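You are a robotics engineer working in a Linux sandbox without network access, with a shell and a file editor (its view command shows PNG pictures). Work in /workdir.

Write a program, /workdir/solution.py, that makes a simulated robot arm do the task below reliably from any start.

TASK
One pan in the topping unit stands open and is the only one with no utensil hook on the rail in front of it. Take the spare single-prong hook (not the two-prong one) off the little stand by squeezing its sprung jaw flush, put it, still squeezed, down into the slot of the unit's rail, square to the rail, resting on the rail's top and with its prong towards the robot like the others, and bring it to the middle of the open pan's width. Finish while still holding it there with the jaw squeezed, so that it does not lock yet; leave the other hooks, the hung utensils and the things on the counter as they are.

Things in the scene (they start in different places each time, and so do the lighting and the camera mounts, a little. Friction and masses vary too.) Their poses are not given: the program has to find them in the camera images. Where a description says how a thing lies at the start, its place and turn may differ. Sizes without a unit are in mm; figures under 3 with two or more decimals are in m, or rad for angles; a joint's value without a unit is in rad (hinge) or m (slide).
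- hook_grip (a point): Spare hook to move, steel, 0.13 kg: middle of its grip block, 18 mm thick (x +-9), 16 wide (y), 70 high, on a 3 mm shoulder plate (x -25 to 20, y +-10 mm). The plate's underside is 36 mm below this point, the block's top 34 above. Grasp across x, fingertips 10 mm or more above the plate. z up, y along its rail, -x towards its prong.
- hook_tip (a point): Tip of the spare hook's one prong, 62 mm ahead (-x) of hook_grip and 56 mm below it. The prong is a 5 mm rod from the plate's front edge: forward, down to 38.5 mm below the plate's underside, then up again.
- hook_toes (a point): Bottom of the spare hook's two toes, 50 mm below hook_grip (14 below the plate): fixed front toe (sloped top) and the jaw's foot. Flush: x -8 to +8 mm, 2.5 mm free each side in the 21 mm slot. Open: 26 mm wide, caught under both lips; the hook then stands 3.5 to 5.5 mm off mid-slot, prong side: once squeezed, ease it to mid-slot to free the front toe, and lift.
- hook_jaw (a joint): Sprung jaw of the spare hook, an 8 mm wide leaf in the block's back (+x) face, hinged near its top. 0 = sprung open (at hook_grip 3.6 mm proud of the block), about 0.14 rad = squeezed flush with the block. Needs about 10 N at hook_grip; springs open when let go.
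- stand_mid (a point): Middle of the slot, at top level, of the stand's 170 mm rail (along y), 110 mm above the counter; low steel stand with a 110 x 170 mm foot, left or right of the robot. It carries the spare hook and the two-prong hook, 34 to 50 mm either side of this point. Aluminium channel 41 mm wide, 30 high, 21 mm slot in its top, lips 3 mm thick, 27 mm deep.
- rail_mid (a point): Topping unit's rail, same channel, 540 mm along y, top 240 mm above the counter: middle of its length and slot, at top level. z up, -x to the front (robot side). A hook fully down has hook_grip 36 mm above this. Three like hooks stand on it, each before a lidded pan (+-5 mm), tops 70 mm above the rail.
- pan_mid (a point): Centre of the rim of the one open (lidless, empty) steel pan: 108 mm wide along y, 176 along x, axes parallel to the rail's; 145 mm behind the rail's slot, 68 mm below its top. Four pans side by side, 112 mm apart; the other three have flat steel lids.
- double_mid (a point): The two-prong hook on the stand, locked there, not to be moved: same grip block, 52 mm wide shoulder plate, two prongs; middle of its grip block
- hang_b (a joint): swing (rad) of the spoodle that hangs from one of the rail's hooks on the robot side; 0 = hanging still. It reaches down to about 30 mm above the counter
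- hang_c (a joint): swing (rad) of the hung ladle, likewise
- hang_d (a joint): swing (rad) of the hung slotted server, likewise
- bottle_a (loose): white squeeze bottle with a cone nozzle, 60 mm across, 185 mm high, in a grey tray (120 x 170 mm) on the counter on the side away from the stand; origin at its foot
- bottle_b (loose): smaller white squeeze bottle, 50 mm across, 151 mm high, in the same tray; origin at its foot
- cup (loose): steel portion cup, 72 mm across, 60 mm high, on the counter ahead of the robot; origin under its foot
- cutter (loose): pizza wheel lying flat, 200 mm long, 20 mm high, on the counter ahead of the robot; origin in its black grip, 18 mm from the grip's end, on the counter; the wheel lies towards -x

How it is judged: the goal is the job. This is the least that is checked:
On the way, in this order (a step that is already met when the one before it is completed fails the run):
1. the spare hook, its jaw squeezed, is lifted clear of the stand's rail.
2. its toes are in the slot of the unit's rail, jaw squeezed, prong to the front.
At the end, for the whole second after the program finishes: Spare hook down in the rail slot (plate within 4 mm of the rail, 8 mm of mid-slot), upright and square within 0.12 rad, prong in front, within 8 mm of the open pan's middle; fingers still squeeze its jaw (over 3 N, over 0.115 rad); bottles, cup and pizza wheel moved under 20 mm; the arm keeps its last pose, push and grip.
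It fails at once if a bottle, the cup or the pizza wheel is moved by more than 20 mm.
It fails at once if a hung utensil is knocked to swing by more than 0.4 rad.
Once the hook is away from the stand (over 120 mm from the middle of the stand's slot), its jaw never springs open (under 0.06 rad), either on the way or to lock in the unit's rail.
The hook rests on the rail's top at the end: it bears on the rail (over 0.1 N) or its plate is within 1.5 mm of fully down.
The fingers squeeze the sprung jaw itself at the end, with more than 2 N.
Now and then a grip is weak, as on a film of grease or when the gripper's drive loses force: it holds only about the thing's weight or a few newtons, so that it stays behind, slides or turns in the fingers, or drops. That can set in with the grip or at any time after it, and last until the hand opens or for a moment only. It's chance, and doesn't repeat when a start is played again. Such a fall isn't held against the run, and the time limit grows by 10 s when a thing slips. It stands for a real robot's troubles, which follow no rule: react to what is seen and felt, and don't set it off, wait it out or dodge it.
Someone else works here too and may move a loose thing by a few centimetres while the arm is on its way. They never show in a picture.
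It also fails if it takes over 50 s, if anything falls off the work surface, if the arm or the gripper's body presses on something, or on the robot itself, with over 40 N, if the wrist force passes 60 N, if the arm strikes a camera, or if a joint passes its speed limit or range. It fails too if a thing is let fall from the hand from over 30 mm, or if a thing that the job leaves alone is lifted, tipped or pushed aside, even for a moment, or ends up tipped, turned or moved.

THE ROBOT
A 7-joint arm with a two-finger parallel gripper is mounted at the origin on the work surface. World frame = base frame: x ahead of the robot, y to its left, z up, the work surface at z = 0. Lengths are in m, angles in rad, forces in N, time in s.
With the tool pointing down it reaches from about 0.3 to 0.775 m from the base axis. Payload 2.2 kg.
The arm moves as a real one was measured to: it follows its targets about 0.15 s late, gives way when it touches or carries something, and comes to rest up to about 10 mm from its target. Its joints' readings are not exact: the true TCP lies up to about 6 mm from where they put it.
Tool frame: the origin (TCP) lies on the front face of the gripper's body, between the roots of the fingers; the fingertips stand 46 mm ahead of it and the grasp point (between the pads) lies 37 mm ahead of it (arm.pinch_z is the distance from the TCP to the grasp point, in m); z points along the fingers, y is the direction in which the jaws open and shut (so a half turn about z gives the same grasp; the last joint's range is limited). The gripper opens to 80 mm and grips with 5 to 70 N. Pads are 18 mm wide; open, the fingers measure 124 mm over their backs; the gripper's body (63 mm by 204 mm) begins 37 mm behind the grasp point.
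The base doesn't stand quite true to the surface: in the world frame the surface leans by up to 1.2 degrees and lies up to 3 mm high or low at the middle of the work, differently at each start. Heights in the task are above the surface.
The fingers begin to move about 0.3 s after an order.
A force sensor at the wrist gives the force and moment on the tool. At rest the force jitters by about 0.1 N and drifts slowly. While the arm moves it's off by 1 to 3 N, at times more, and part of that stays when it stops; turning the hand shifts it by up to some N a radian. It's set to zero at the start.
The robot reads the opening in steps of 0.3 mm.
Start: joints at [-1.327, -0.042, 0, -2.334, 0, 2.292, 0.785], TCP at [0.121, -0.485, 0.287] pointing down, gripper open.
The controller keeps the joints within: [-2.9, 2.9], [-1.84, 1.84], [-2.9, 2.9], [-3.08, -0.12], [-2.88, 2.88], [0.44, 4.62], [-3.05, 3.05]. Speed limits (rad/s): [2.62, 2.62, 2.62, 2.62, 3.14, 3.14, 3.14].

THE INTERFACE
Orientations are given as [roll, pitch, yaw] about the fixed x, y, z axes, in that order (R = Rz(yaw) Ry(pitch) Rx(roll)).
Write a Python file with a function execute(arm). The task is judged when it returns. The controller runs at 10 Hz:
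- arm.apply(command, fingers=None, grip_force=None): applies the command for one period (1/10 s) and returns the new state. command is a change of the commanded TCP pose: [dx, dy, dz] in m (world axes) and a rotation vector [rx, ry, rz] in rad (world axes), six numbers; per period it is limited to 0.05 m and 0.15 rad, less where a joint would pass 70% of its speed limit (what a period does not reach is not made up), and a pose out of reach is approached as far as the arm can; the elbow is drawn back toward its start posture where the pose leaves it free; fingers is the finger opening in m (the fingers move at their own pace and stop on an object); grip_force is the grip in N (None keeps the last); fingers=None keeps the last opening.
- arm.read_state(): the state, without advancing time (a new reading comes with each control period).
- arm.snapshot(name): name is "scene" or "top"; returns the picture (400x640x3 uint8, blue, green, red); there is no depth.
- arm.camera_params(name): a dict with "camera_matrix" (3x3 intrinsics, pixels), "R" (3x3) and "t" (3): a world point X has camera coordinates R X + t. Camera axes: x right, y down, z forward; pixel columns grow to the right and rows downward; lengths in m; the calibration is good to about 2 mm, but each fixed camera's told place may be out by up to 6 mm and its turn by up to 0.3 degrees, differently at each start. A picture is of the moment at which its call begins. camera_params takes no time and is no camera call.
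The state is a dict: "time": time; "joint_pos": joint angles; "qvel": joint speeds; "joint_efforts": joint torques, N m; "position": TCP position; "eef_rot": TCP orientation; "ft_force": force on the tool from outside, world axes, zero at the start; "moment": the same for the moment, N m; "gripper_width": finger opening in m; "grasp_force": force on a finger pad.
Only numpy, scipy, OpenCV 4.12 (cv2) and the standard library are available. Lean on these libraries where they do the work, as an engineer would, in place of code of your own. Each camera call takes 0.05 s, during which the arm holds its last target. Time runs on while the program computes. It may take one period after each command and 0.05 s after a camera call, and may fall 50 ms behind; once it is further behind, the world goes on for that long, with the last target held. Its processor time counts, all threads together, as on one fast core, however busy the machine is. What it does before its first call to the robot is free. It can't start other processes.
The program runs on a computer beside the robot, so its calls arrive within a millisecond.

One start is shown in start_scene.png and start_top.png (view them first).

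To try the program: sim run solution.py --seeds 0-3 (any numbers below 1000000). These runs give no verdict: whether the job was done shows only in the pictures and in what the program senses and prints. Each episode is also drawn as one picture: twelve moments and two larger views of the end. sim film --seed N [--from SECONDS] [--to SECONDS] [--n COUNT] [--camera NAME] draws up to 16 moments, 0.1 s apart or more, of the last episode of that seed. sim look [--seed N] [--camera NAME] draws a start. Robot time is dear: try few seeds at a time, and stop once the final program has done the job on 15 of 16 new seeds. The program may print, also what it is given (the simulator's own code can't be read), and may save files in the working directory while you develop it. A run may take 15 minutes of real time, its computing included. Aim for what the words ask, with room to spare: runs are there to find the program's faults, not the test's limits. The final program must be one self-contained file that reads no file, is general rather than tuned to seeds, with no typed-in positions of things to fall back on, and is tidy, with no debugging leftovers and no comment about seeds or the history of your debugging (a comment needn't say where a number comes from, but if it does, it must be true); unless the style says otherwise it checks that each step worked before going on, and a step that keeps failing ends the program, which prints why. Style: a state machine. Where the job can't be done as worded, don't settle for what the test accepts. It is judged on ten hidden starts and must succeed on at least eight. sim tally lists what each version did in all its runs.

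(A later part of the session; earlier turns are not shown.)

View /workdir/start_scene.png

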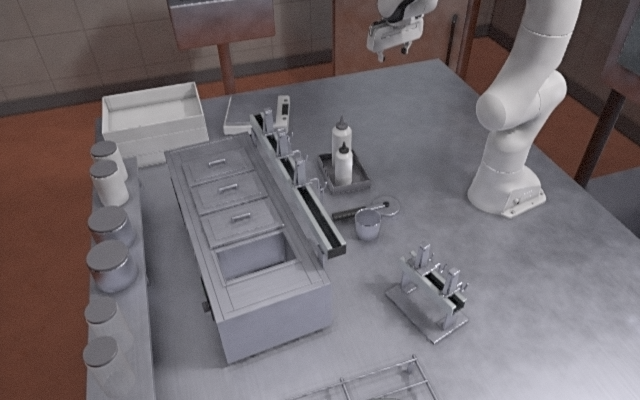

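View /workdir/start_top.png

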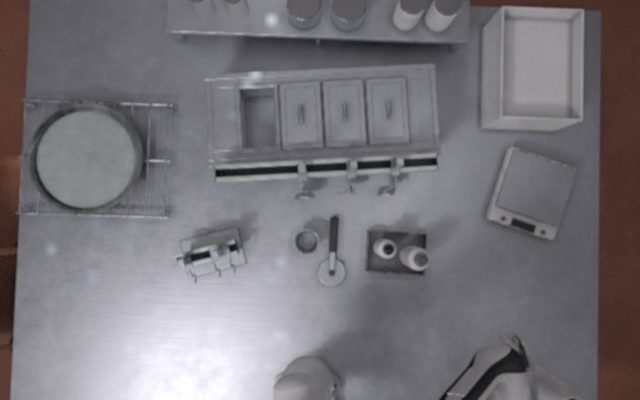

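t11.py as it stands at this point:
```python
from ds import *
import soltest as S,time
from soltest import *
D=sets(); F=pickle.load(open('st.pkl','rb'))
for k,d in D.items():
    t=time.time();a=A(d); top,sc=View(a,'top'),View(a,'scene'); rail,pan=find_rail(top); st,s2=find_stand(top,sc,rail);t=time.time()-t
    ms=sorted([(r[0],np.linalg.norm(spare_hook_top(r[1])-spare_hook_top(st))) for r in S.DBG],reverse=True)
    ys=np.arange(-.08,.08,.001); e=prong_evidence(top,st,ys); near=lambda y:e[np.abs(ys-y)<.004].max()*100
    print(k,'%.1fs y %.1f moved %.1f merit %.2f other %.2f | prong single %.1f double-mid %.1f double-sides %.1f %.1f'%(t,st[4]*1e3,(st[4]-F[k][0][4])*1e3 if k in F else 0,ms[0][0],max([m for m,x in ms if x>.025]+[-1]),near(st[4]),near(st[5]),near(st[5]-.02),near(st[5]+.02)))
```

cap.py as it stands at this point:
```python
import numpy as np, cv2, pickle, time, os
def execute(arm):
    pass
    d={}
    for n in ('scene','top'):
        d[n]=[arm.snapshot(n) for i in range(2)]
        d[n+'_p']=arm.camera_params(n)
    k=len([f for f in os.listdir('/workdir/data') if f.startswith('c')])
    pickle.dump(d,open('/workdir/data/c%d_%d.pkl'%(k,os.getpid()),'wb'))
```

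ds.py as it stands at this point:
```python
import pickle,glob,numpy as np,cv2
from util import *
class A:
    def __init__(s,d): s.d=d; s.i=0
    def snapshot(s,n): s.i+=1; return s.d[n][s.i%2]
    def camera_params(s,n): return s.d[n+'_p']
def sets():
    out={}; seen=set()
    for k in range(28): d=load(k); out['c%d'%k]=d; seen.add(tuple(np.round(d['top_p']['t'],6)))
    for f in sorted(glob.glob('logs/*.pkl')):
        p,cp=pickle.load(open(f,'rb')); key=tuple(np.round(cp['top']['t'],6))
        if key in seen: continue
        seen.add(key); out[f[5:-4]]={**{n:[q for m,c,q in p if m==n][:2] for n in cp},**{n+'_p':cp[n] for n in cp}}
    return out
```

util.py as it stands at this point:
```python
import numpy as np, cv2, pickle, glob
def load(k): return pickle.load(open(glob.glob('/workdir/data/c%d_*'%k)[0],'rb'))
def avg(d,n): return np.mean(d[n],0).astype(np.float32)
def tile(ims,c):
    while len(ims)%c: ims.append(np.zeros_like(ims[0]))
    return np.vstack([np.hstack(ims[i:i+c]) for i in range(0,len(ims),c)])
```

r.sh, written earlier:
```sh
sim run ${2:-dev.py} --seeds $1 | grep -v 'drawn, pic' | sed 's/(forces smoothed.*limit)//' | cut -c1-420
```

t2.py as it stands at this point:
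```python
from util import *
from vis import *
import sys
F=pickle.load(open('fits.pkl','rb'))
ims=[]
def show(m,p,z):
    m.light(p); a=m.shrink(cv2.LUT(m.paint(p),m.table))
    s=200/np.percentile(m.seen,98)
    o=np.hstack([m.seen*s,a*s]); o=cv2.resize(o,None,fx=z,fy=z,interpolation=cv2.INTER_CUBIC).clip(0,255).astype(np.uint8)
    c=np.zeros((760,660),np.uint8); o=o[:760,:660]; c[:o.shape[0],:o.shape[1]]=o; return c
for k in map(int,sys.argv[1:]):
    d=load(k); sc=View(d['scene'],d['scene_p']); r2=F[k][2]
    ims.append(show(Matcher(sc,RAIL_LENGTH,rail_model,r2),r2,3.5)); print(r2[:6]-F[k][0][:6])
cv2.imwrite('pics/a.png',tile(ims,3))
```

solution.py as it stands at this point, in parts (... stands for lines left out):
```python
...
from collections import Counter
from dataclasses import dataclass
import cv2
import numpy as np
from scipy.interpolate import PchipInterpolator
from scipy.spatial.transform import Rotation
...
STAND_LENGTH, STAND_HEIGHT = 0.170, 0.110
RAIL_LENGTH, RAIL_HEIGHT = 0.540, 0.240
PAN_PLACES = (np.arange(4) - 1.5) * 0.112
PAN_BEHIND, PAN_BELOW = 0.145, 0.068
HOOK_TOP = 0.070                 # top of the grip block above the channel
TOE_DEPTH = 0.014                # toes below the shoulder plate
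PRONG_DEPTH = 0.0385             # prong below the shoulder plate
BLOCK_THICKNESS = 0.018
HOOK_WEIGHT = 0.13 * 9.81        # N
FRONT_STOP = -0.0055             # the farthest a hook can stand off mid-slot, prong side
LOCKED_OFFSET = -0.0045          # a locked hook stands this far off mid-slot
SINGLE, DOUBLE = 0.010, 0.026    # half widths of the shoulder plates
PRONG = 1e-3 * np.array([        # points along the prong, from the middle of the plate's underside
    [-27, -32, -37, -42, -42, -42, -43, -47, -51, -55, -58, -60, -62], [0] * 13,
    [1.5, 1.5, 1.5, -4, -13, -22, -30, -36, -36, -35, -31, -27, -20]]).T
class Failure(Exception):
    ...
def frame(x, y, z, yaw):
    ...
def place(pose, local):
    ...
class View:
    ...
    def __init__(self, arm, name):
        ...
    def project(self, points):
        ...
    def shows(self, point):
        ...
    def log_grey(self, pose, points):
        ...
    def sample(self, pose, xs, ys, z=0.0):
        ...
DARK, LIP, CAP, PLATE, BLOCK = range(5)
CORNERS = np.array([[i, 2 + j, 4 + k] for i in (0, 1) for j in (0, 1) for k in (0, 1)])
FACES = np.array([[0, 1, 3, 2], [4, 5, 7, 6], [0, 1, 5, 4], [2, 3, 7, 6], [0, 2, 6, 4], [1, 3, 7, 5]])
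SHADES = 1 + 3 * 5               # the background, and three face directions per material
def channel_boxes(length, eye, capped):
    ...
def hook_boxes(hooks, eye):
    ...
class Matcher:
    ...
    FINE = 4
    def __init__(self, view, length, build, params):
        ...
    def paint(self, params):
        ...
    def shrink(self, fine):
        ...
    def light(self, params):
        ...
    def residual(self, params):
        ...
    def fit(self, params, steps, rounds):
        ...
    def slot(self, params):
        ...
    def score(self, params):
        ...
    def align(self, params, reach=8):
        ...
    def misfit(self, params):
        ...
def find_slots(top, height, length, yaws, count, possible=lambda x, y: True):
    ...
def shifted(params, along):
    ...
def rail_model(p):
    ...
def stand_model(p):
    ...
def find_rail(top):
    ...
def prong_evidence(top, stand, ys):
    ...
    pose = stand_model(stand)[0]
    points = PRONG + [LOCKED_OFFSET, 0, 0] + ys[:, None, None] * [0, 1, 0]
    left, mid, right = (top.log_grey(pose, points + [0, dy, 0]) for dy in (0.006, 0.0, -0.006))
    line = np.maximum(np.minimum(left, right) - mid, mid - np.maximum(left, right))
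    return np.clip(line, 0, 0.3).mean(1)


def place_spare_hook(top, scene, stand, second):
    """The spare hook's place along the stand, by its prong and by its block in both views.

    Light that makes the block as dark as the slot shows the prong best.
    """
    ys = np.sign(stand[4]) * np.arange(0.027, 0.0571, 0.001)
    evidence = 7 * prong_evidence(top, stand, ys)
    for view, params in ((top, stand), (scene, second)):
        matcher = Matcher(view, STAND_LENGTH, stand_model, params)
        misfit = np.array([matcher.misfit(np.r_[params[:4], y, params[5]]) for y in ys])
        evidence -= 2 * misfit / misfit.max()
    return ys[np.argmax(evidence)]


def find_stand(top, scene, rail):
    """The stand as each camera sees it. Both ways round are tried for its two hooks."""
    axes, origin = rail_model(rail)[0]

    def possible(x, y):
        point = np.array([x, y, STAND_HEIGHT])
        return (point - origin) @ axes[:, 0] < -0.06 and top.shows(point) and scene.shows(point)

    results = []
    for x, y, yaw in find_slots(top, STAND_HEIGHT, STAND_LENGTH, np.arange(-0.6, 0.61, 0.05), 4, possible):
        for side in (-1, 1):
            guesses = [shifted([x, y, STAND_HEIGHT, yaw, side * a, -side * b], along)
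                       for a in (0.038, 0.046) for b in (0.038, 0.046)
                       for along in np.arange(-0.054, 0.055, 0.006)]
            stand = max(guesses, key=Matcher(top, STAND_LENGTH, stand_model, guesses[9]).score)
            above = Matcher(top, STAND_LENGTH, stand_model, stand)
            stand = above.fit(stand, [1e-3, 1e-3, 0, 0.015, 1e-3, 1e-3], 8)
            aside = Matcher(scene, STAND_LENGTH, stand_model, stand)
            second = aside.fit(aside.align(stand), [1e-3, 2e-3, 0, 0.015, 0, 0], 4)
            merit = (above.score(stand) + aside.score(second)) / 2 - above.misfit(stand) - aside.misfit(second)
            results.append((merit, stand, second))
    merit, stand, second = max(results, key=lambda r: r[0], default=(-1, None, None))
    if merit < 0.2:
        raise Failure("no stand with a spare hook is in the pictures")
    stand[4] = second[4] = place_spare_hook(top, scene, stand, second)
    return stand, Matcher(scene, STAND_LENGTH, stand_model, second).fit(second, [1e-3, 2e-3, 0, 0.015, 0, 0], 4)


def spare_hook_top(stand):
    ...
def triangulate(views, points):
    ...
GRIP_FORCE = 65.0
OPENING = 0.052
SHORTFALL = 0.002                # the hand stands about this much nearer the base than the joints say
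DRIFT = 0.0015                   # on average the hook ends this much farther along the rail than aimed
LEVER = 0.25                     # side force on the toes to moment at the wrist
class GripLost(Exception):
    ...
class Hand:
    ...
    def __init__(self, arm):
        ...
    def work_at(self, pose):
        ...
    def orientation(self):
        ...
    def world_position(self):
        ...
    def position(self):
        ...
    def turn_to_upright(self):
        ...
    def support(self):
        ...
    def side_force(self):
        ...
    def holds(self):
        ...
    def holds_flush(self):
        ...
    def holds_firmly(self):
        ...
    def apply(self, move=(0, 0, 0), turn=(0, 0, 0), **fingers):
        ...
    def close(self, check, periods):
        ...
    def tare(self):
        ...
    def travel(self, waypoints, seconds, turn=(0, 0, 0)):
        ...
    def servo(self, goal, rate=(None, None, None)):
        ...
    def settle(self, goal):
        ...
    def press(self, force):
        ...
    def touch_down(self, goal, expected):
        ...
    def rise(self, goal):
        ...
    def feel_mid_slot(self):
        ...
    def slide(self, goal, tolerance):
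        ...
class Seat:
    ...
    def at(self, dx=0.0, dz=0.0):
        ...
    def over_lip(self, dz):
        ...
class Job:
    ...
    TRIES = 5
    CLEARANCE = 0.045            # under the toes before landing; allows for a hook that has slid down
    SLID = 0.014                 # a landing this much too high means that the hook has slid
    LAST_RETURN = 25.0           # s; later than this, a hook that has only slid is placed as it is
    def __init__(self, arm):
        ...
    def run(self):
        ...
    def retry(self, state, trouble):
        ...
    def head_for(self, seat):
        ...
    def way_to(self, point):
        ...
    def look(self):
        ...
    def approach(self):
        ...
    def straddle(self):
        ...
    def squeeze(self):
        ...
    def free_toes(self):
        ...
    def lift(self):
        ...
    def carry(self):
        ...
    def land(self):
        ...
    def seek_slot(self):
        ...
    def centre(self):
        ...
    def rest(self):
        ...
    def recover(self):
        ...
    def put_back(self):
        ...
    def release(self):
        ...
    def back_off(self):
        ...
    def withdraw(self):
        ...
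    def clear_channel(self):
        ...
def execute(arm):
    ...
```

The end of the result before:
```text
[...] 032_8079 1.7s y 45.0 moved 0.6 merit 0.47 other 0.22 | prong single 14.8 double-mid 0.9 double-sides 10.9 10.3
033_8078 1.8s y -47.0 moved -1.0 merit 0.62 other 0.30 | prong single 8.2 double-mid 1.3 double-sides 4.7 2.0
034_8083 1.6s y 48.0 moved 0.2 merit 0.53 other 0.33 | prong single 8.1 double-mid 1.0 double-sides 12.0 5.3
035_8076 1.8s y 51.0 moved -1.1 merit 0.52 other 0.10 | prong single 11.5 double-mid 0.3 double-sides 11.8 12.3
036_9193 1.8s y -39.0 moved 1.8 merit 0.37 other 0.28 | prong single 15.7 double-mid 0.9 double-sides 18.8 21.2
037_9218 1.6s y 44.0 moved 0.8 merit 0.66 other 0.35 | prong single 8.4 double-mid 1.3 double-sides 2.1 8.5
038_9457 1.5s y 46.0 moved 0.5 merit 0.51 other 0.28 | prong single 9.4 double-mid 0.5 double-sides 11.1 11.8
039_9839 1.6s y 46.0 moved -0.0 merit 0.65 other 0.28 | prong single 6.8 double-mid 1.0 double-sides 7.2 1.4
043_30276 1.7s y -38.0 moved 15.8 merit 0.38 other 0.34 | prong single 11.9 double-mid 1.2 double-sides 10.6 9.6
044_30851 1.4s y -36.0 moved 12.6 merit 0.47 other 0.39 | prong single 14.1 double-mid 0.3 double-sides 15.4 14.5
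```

```bash
cd /workdir; python3 - <<'E'
s=open('soltest.py').read()
def R(a,b):
    global s
    assert s.count(a)==1,a
    s=s.replace(a,b)
R('''def place_spare_hook(''','''def prongs_agree(top, stand):
    """How clearly one prong shows on the spare hook's side of the stand, and two on the other."""
    ys = np.sign(stand[4]) * np.arange(0.032, 0.0521, 0.001)
    one, left, between, right = (prong_evidence(top, stand, y) for y in (ys, 0.02 - ys, -ys, -0.02 - ys))
    return one.max() + ((left + right) / 2 - between).max()


def place_spare_hook(''')
R("results.append((merit, stand, second))","results.append((merit + 2 * prongs_agree(top, stand), stand, second))")
R("merit < 0.2:","merit < 0.35:")
open('soltest.py','w').write(s)
open('solution.py','w').write(s.replace("    global DBG; DBG=results\n",""))
E
python3 t11.py | cut -d'|' -f1 | awk '{print $0, "margin", $8-$10}' | sort -k12 -n | head -12;  python3 t11.py | cut -d'|' -f1 | sort -k8 -n | head -3; sh r.sh 5001 | grep -e seed -e TRUE -e ' s:' -e Stop;  sh r.sh 5005 | grep -e seed -e TRUE -e ' s:' -e Stop
```

```text
043_30276 1.8s y -38.0 moved 15.8 merit 0.81 other 0.65  margin 0.16
044_30851 1.7s y -36.0 moved 12.6 merit 1.00 other 0.82  margin 0.18
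c18 1.5s y -44.0 moved 1.2 merit 0.83 other 0.49  margin 0.34
c20 1.7s y -46.0 moved -0.4 merit 0.57 other 0.23  margin 0.34
c23 1.6s y 34.0 moved -0.9 merit 0.78 other 0.42  margin 0.36
c27 1.7s y 45.0 moved 0.5 merit 0.79 other 0.36  margin 0.43
034_8083 1.7s y 48.0 moved 0.2 merit 0.81 other 0.36  margin 0.45
033_8078 1.8s y -47.0 moved -1.0 merit 0.82 other 0.34  margin 0.48
037_9218 1.6s y 44.0 moved 0.8 merit 0.90 other 0.41  margin 0.49
c11 1.6s y 34.0 moved 0.4 merit 1.01 other 0.52  margin 0.49
c15 1.6s y -39.0 moved 1.1 merit 0.76 other 0.27  margin 0.49
c3 1.9s y -42.0 moved 0.7 merit 0.79 other 0.30  margin 0.49
c20 1.7s y -46.0 moved -0.4 merit 0.57 other 0.23 
c15 1.6s y -39.0 moved 1.1 merit 0.76 other 0.27 
c21 1.7s y 38.0 moved -1.4 merit 0.76 other 0.24 
seed 5001: ran (27.57 s, 2.07 s of it while the program computed)
    23.0 s: the hook rests in the rail before the open pan, squeezed.
    TRUE y error -5.1 mm pan -0.056 hand y -1.1
seed 5005: ran (26.26 s, 1.96 s of it while the program computed)
    21.6 s: the hook rests in the rail before the open pan, squeezed.
    TRUE y error -0.8 mm pan 0.056 hand y -1.7
```

```bash
cd /workdir; sed -i 's|((left + right) / 2 - between).max()|(np.minimum(left, right) - between).max()|' solution.py soltest.py; python3 t11.py | cut -d'|' -f1 | awk '{print $0, "margin", $8-$10}' | sort -k12 -n | head -4; grep -n -i -e DBG -e seed solution.py; sim run solution.py --seeds 6000-6015 | sed 's/(forces smoothed.*limit)//' | grep -v -e printed -e drawn; ls pics | tail -3
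```

```text
043_30276 1.7s y -38.0 moved 15.8 merit 0.80 other 0.53  margin 0.27
044_30851 1.5s y -36.0 moved 12.6 merit 0.98 other 0.69  margin 0.29
c18 1.7s y -44.0 moved 1.2 merit 0.82 other 0.48  margin 0.34
c20 1.8s y -46.0 moved -0.4 merit 0.57 other 0.23  margin 0.34
seed 6000: ran (23.81 s, 1.61 s of it while the program computed)
  peaks : {'wrist_N': 8.68, 'joint_speed': 0.36}
    22.5 s: the hook rests in the rail before the open pan, squeezed.
seed 6001: ran (10.06 s, 7.76 s of it while the program computed)
  peaks : {'wrist_N': 0.06, 'joint_speed': 0.0}
    0.0 s: no stand with a spare hook is in the pictures
    0.0 s: no stand with a spare hook is in the pictures
    0.0 s: no stand with a spare hook is in the pictures
    0.0 s: no stand with a spare hook is in the pictures
    0.0 s: no stand with a spare hook is in the pictures
    Stopped: step 'look' was tried 5 times; no stand with a spare hook is in the pictures
seed 6002: ran (23.77 s, 1.77 s of it while the program computed)
  peaks : {'wrist_N': 8.94, 'joint_speed': 0.4}
    22.5 s: the hook rests in the rail before the open pan, squeezed.
seed 6003: ran (24.47 s, 1.57 s of it while the program computed)
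  peaks : {'wrist_N': 6.84, 'joint_speed': 0.37}
    23.2 s: the hook rests in the rail before the open pan, squeezed.
seed 6004: ran (23.45 s, 1.65 s of it while the program computed)
  peaks : {'wrist_N': 7.51, 'joint_speed': 0.38}
    22.1 s: the hook rests in the rail before the open pan, squeezed.
seed 6005: ran (28.07 s, 1.77 s of it while the program computed)
  peaks : {'wrist_N': 8.77, 'joint_speed': 0.35}
    9.4 s: the grip gave way in step 'free_toes'
    12.1 s: the grip gave way in step 'free_toes'
    26.8 s: the hook rests in the rail before the open pan, squeezed.
seed 6006: ran (23.69 s, 1.59 s of it while the program computed)
  peaks : {'wrist_N': 8.55, 'joint_speed': 0.38}
    22.4 s: the hook rests in the rail before the open pan, squeezed.
seed 6007: ran (23.41 s, 1.61 s of it while the program computed)
  peaks : {'wrist_N': 7.45, 'joint_speed': 0.39}
    22.1 s: the hook rests in the rail before the open pan, squeezed.
seed 6008: ran (25.38 s, 1.68 s of it while the program computed)
  peaks : {'wrist_N': 8.33, 'joint_speed': 0.41}
    24.1 s: the hook rests in the rail before the open pan, squeezed.
seed 6009: ran (22.72 s, 1.62 s of it while the program computed)
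  peaks : {'wrist_N': 7.84, 'joint_speed': 0.39}
    21.4 s: the hook rests in the rail before the open pan, squeezed.
seed 6010: ran (23.91 s, 1.61 s of it while the program computed)
  peaks : {'wrist_N': 7.2, 'joint_speed': 0.32}
    22.6 s: the hook rests in the rail before the open pan, squeezed.
seed 6011: ran (23.12 s, 1.62 s of it while the program computed)
  peaks : {'wrist_N': 6.57, 'joint_speed': 0.38}
    21.8 s: the hook rests in the rail before the open pan, squeezed.
seed 6012: ran (23.77 s, 1.48 s of it while the program computed)
  peaks : {'wrist_N': 6.3, 'joint_speed': 0.35}
    22.5 s: the hook rests in the rail before the open pan, squeezed.
seed 6013: ran (23.92 s, 1.62 s of it while the program computed)
  peaks : {'wrist_N': 8.0, 'joint_speed': 0.31}
    22.6 s: the hook rests in the rail before the open pan, squeezed.
seed 6014: ran (24.03 s, 1.73 s of it while the program computed)
  peaks : {'wrist_N': 8.84, 'joint_speed': 0.42}
    22.7 s: the hook rests in the rail before the open pan, squeezed.
seed 6015: ran (23.64 s, 1.64 s of it while the program computed)
  peaks : {'wrist_N': 6.74, 'joint_speed': 0.4}
    22.3 s: the hook rests in the rail before the open pan, squeezed.
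16 run
film_93_5005.png
look_1.png
look_2.png
```

```bash
cd /workdir; sim run cap.py --seeds 6001 >/dev/null; cat > t12.py <<'E'
from ds import *
import soltest as S
from soltest import *
d=load(28); a=A(d); top,sc=View(a,'top'),View(a,'scene'); rail,pan=find_rail(top); print(rail)
try: find_stand(top,sc,rail)
except Failure as e: print(e)
for r in S.DBG:
    a,b=Matcher(top,STAND_LENGTH,stand_model,r[1]),Matcher(sc,STAND_LENGTH,stand_model,r[2])
    print(round(r[0],2),r[1].round(3),(r[2]-r[1]).round(3),np.round([a.score(r[1]),b.score(r[2]),a.misfit(r[1]),b.misfit(r[2]),prongs_agree(top,r[1])],2))
cv2.imwrite('pics/a.png',cv2.resize(np.hstack([top.grey,sc.grey]).astype(np.uint8),None,fx=1.5,fy=1.5,interpolation=cv2.INTER_CUBIC))
E
python3 t12.py; python3 - <<'E'
import cv2,glob
from util import tile
o=[]
for k in range(6000,6016):
    im=cv2.imread(sorted(glob.glob('pics/film_*_%d.png'%k))[-1])[-450:,600:]
    c=cv2.resize(im[110:310,120:340],None,fx=2.2,fy=2.2,interpolation=cv2.INTER_CUBIC); cv2.putText(c,str(k),(5,20),0,.7,(0,255,255),2); o.append(c)
cv2.imwrite('pics/b.png',tile(o,4))
E
```

View /workdir/pics/a.png

View /workdir/pics/b.png

```text
[ 0.61772594  0.06991142  0.24       -0.03303316 -0.05841557  0.05312356
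  0.16389228]
no stand with a spare hook is in the pictures
-0.09 [ 0.375  0.265  0.11   0.096 -0.047  0.047] [ 0.002 -0.018  0.    -0.009  0.     0.   ] [0.66 0.22 0.24 0.33 0.01]
0.25 [ 0.375  0.264  0.11   0.086  0.045 -0.049] [ 0.003 -0.023  0.     0.011  0.     0.   ] [0.89 0.17 0.14 0.35 0.1 ]
0.03 [ 0.477 -0.557  0.11  -0.386 -0.053  0.052] [-0.022 -0.03   0.    -0.01   0.     0.   ] [0.72 0.63 0.19 0.46 0.  ]
-0.17 [ 0.475 -0.559  0.11  -0.396  0.053 -0.045] [-0.02  -0.023  0.    -0.002  0.     0.   ] [0.48 0.63 0.28 0.45 0.  ]
-0.24 [ 0.384  0.331  0.11  -0.153 -0.028  0.048] [ 0.003 -0.02   0.    -0.004  0.     0.   ] [0.66 0.1  0.26 0.46 0.05]
-0.37 [ 0.386  0.332  0.11  -0.187  0.038 -0.015] [ 0.003 -0.02   0.     0.007  0.     0.   ] [0.6  0.11 0.31 0.42 0.  ]
-0.7 [ 0.437 -0.687  0.11  -0.573 -0.038  0.037] [ 0.001  0.064  0.    -0.013  0.     0.   ] [0.02 0.15 0.4  0.45 0.01]
-0.72 [ 0.437 -0.687  0.11  -0.569  0.032 -0.037] [ 0.001  0.063  0.    -0.001  0.     0.   ] [0.02 0.15 0.41 0.45 0.01]
Traceback (most recent call last):
  File "<stdin>", line 5, in <module>
IndexError: list index out of range
```

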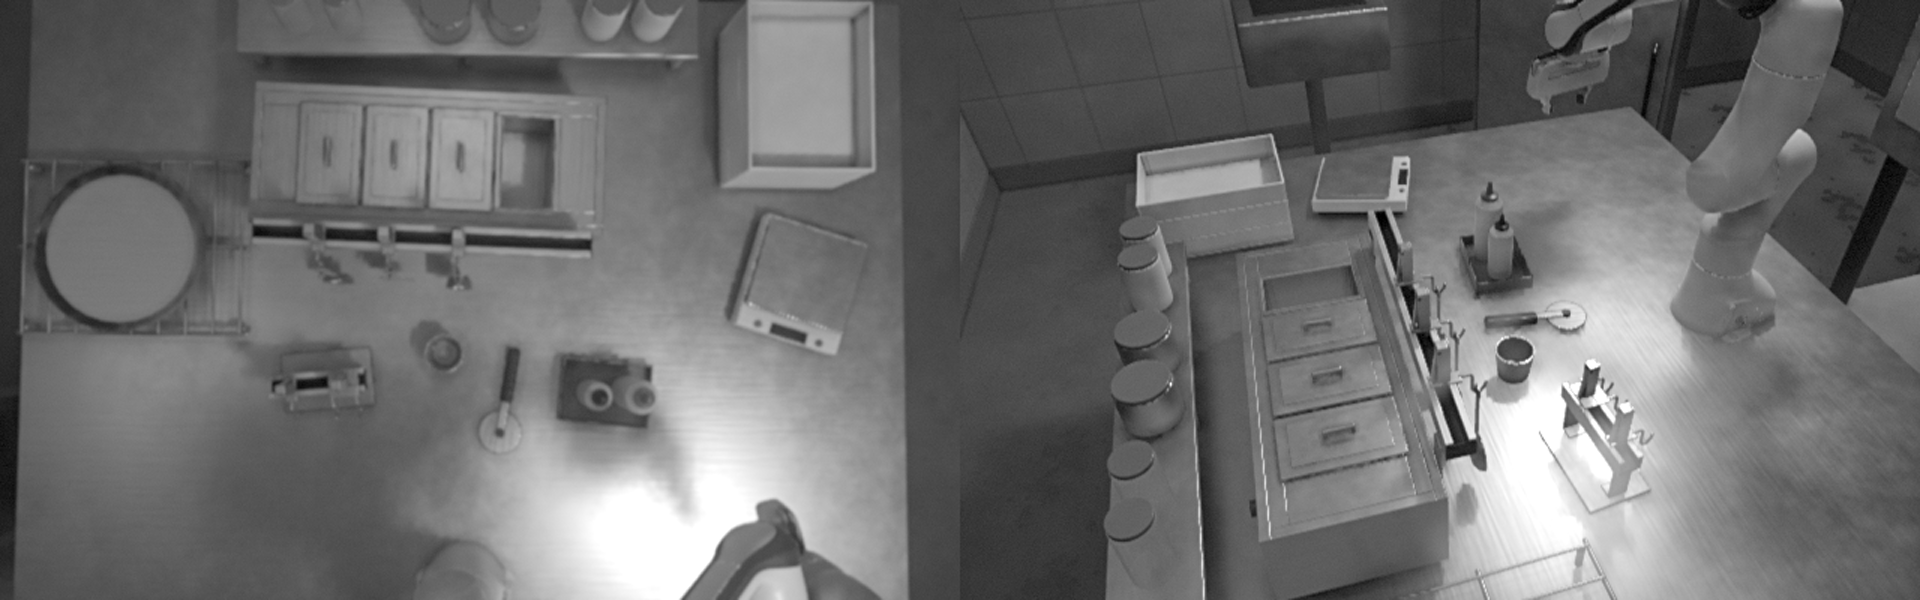

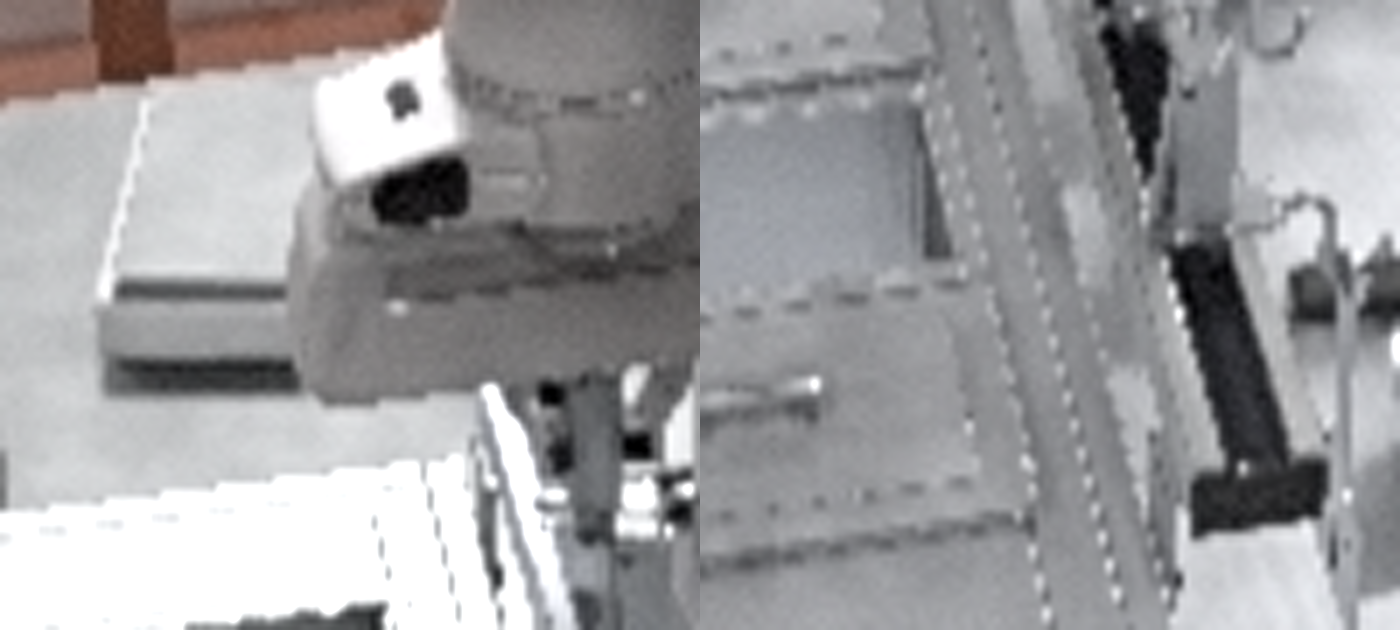

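```bash
cd /workdir; ls -t pics | head -20; sim film --seed 6005 --from 26 --to 27.5 --n 2; sim tally | tail -25
```

```text
a.png
film_109_6015.png
film_109_6014.png
film_109_6013.png
film_109_6012.png
film_109_6011.png
film_109_6010.png
film_109_6009.png
film_109_6008.png
film_109_6007.png
film_109_6006.png
film_109_6005.png
film_109_6004.png
film_109_6003.png
film_109_6002.png
film_109_6000.png
film_93_5005.png
film_92_5001.png
film_91_5005.png
film_90_5001.png
picture: /workdir/pics/part_0_6005.png
versions 1-5: 32 runs
version 6, dev.py: 8 runs, on seeds 2-9; peak wrist force 7 N, highest fall 0 mm, largest shift of a thing to be left alone 0 mm
version 7, dev.py: 12 runs, on seeds 10-21; peak wrist force 12 N, highest fall 0 mm, largest shift of a thing to be left alone 0 mm
version 8, fa.py: 2 runs, on seeds 19; peak wrist force 10 N, highest fall 0 mm, largest shift of a thing to be left alone 0 mm
version 9, fb.py: 1 runs, on seeds 11; peak wrist force 7 N, highest fall 0 mm, largest shift of a thing to be left alone 0 mm
version 10, fc.py: 3 runs, on seeds 18,20; peak wrist force 9 N, highest fall 0 mm, largest shift of a thing to be left alone 0 mm
version 11, fd.py: 1 runs, on seeds 22; peak wrist force 9 N, highest fall 0 mm, largest shift of a thing to be left alone 0 mm
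version 12, fe.py: 1 runs, on seeds 23; peak wrist force 7 N, highest fall 0 mm, largest shift of a thing to be left alone 0 mm
version 13, fg.py: 3 runs, on seeds 7,19-20; peak wrist force 9 N, highest fall 0 mm, largest shift of a thing to be left alone 0 mm
version 14, dev.py: 8 runs, on seeds 100-107; peak wrist force 9 N, highest fall 0 mm, largest shift of a thing to be left alone 0 mm
version 15, dev.py: 7 runs, on seeds 20,101,107,5001,5005; peak wrist force 12 N, highest fall 0 mm, largest shift of a thing to be left alone 0 mm
version 16, solution.py: 16 runs, on seeds 5000-5015; peak wrist force 12 N, highest fall 0 mm, largest shift of a thing to be left alone 0 mm
version 17, solution.py as it stands: 16 runs, on seeds 6000-6015; peak wrist force 9 N, highest fall 0 mm, largest shift of a thing to be left alone 0 mm
```

```bash
cd /workdir; python3 - <<'E'
import cv2,glob
from util import tile
o=[]
for k in [6000]+list(range(6002,6016)):
    im=cv2.imread('pics/film_109_%d.png'%k)[-450:,600:]
    c=cv2.resize(im[110:310,110:330],None,fx=2.2,fy=2.2,interpolation=cv2.INTER_CUBIC); cv2.putText(c,str(k),(5,20),0,.7,(0,255,255),2); o.append(c)
cv2.imwrite('pics/b.png',tile(o,4))
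E
sh r.sh 6002-6007 | grep -e '^seed' -e TRUE -e Stop -e gave
```

View /workdir/pics/b.png

```text
seed 6002: ran (27.27 s, 2.37 s of it while the program computed)
    TRUE y error -1.9 mm pan -0.056 hand y -2.0
seed 6003: ran (27.95 s, 2.15 s of it while the program computed)
    TRUE y error 1.1 mm pan 0.168 hand y -4.4
seed 6004: ran (26.74 s, 2.14 s of it while the program computed)
    TRUE y error -2.3 mm pan 0.056 hand y -1.9
seed 6005: ran (27.97 s, 2.37 s of it while the program computed)
    TRUE y error 0.2 mm pan 0.056 hand y -1.1
seed 6006: ran (27.31 s, 2.31 s of it while the program computed)
    TRUE y error -2.1 mm pan 0.056 hand y -0.6
seed 6007: ran (26.92 s, 2.22 s of it while the program computed)
    TRUE y error 2.1 mm pan 0.056 hand y -3.5
```

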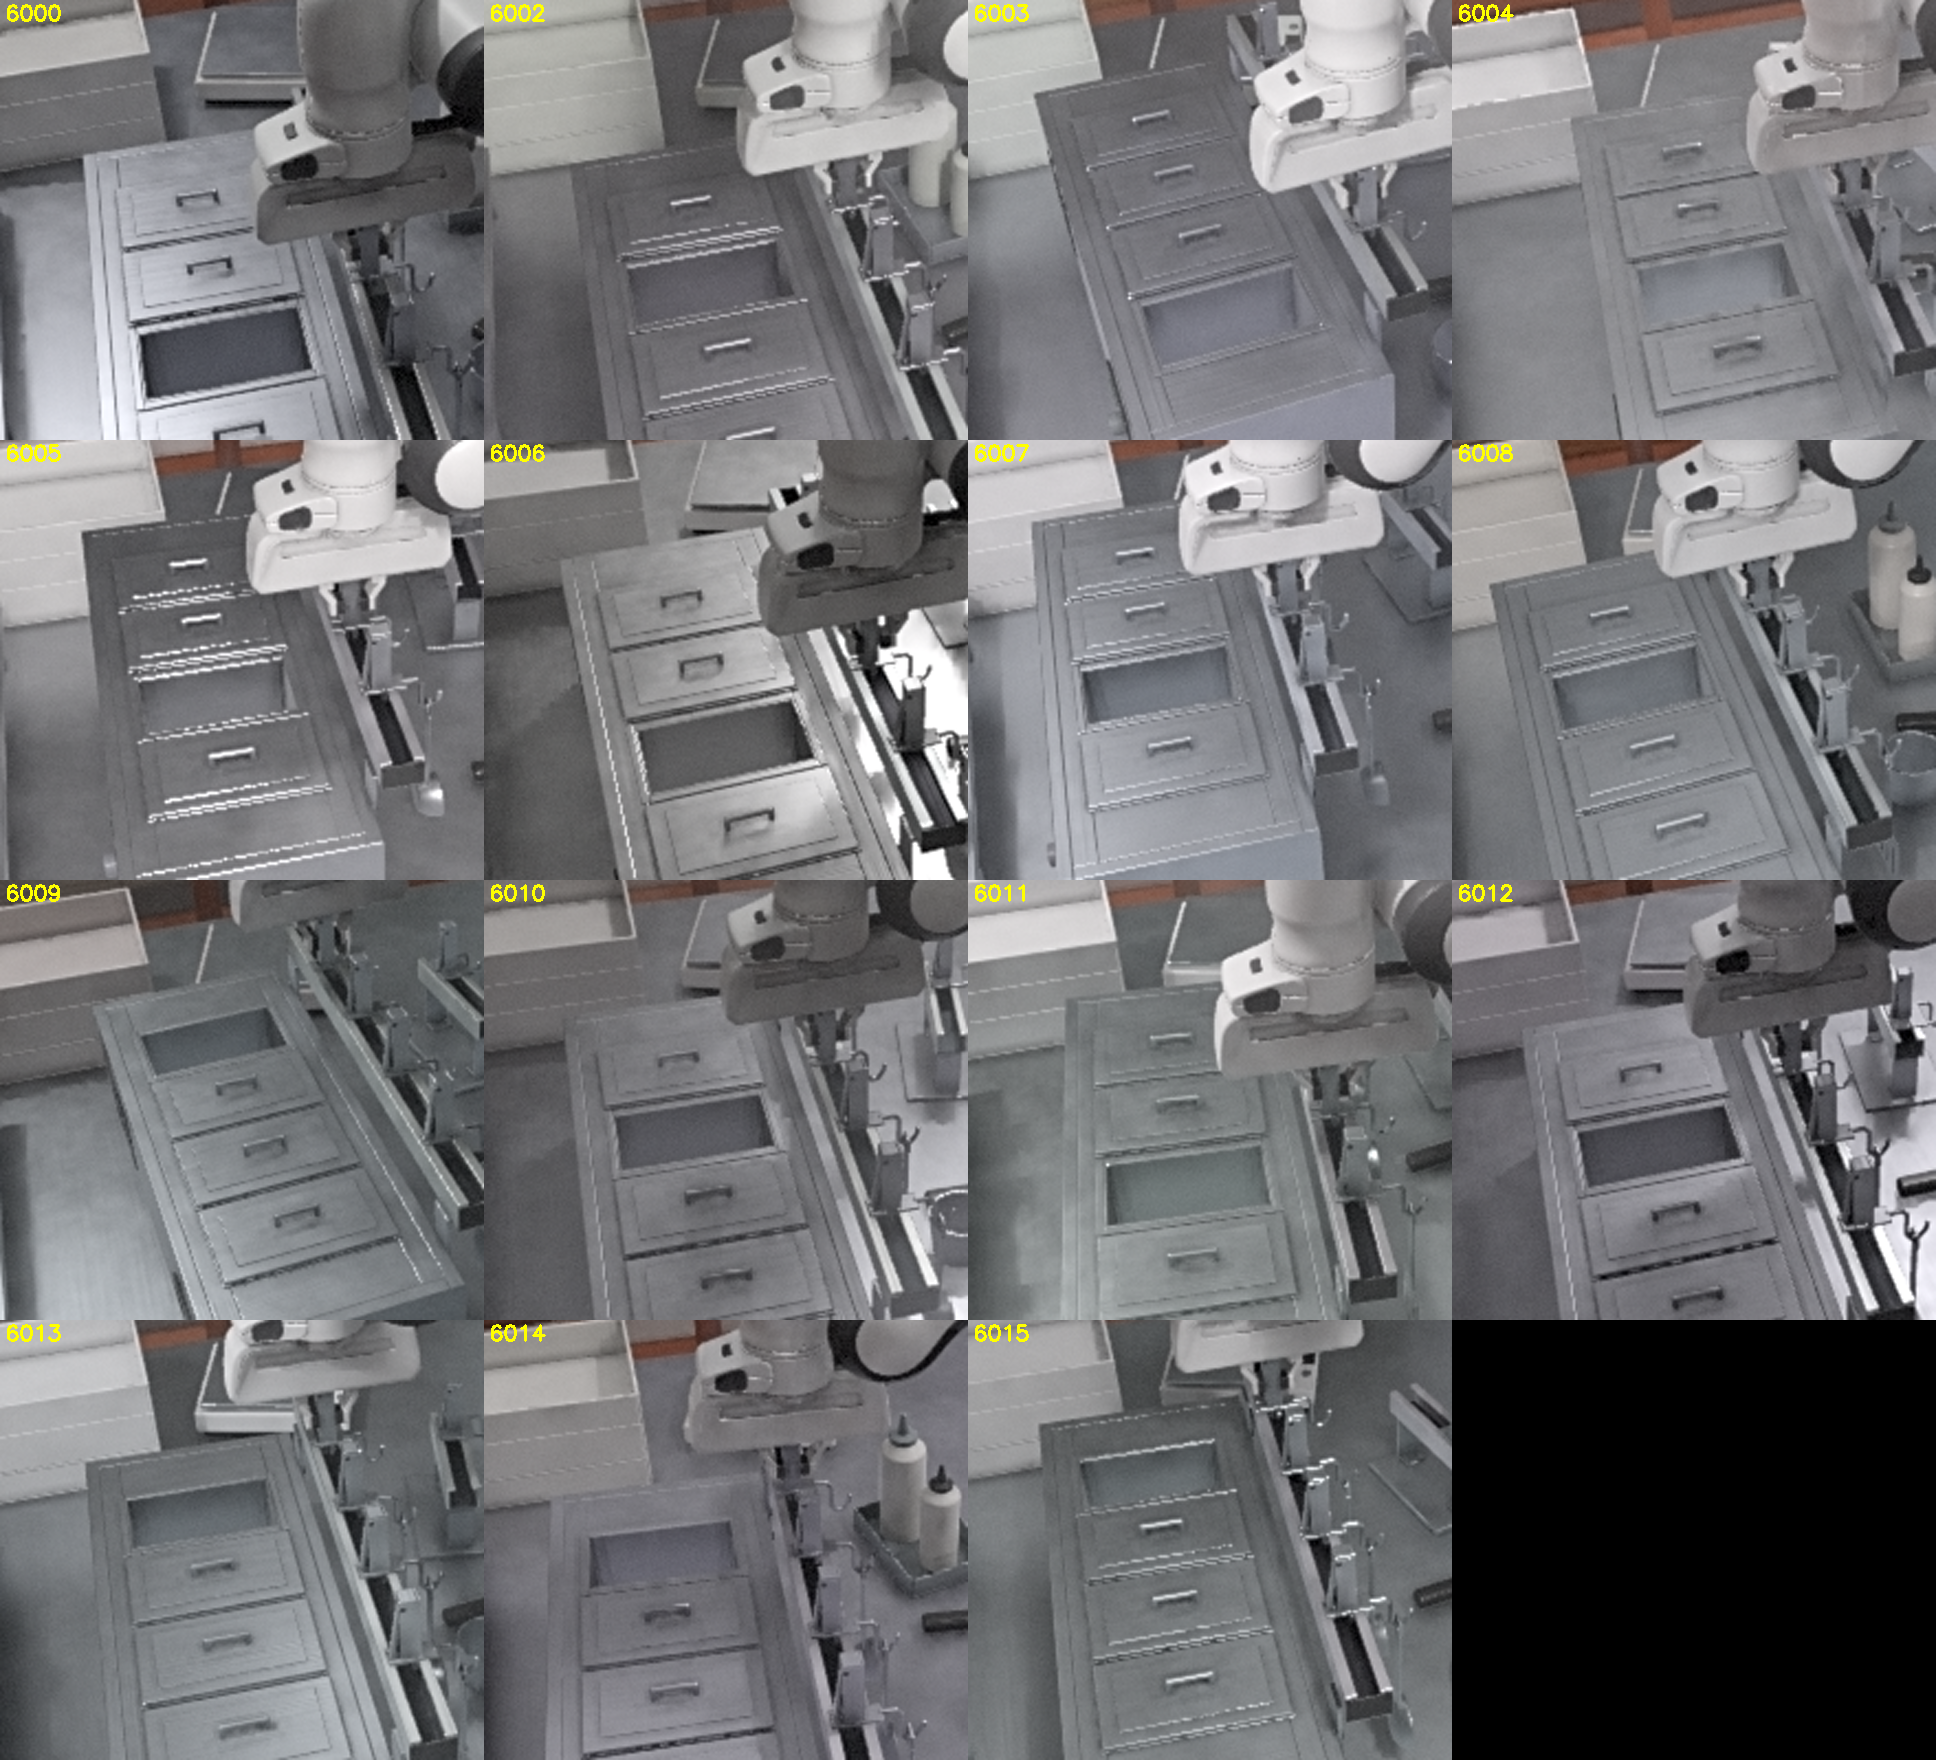

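```bash
cd /workdir; mkdir -p dev && mv cap.py dev.py ds.py exp1.py f?.py t*.py util.py vis.py soltest.py r.sh *.pkl TRUTH data logs dev/; rm -rf __pycache__; ls; grep -n -e 'open(' -e 'global' solution.py; sed -n '/^# ---.* the arm/,/^class Seat/p' solution.py | head -30; sim tally | tail -3
```

```text
dev
pics
solution.py
start_scene.png
start_top.png
# ---------------------------------------------------------------- the arm
GRIP_FORCE = 65.0
OPENING = 0.052
SHORTFALL = 0.002                # the hand stands about this much nearer the base than the joints say
DRIFT = 0.0015                   # on average the hook ends this much farther along the rail than aimed
LEVER = 0.25                     # side force on the toes to moment at the wrist


class GripLost(Exception):
    """The grip is worse than the present step needs."""


class Hand:
    """Commands the arm and reads it in the axes of the channel being worked at.

    Its position is that of the plate's underside of a hook held against the palm.
    """

    def __init__(self, arm):
        self.arm, self.state = arm, arm.read_state()
        self.pose = self.upright = None
        self.moved = np.zeros(3)     # during the last period
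        self.support_zero, self.side_zero = 0.0, 0.0
        self.needs = None            # the grip check that every period must pass

    def work_at(self, pose):
        self.pose = pose
        self.upright = Rotation.from_matrix(pose[0]) * Rotation.from_euler("xyz", [np.pi, 0.0, np.pi / 2])

    @property
version 15, dev.py: 13 runs, on seeds 20,101,107,5001,5005,6002-6007; peak wrist force 12 N, highest fall 0 mm, largest shift of a thing to be left alone 0 mm
version 16, solution.py: 16 runs, on seeds 5000-5015; peak wrist force 12 N, highest fall 0 mm, largest shift of a thing to be left alone 0 mm
version 17, solution.py as it stands: 16 runs, on seeds 6000-6015; peak wrist force 9 N, highest fall 0 mm, largest shift of a thing to be left alone 0 mm
```

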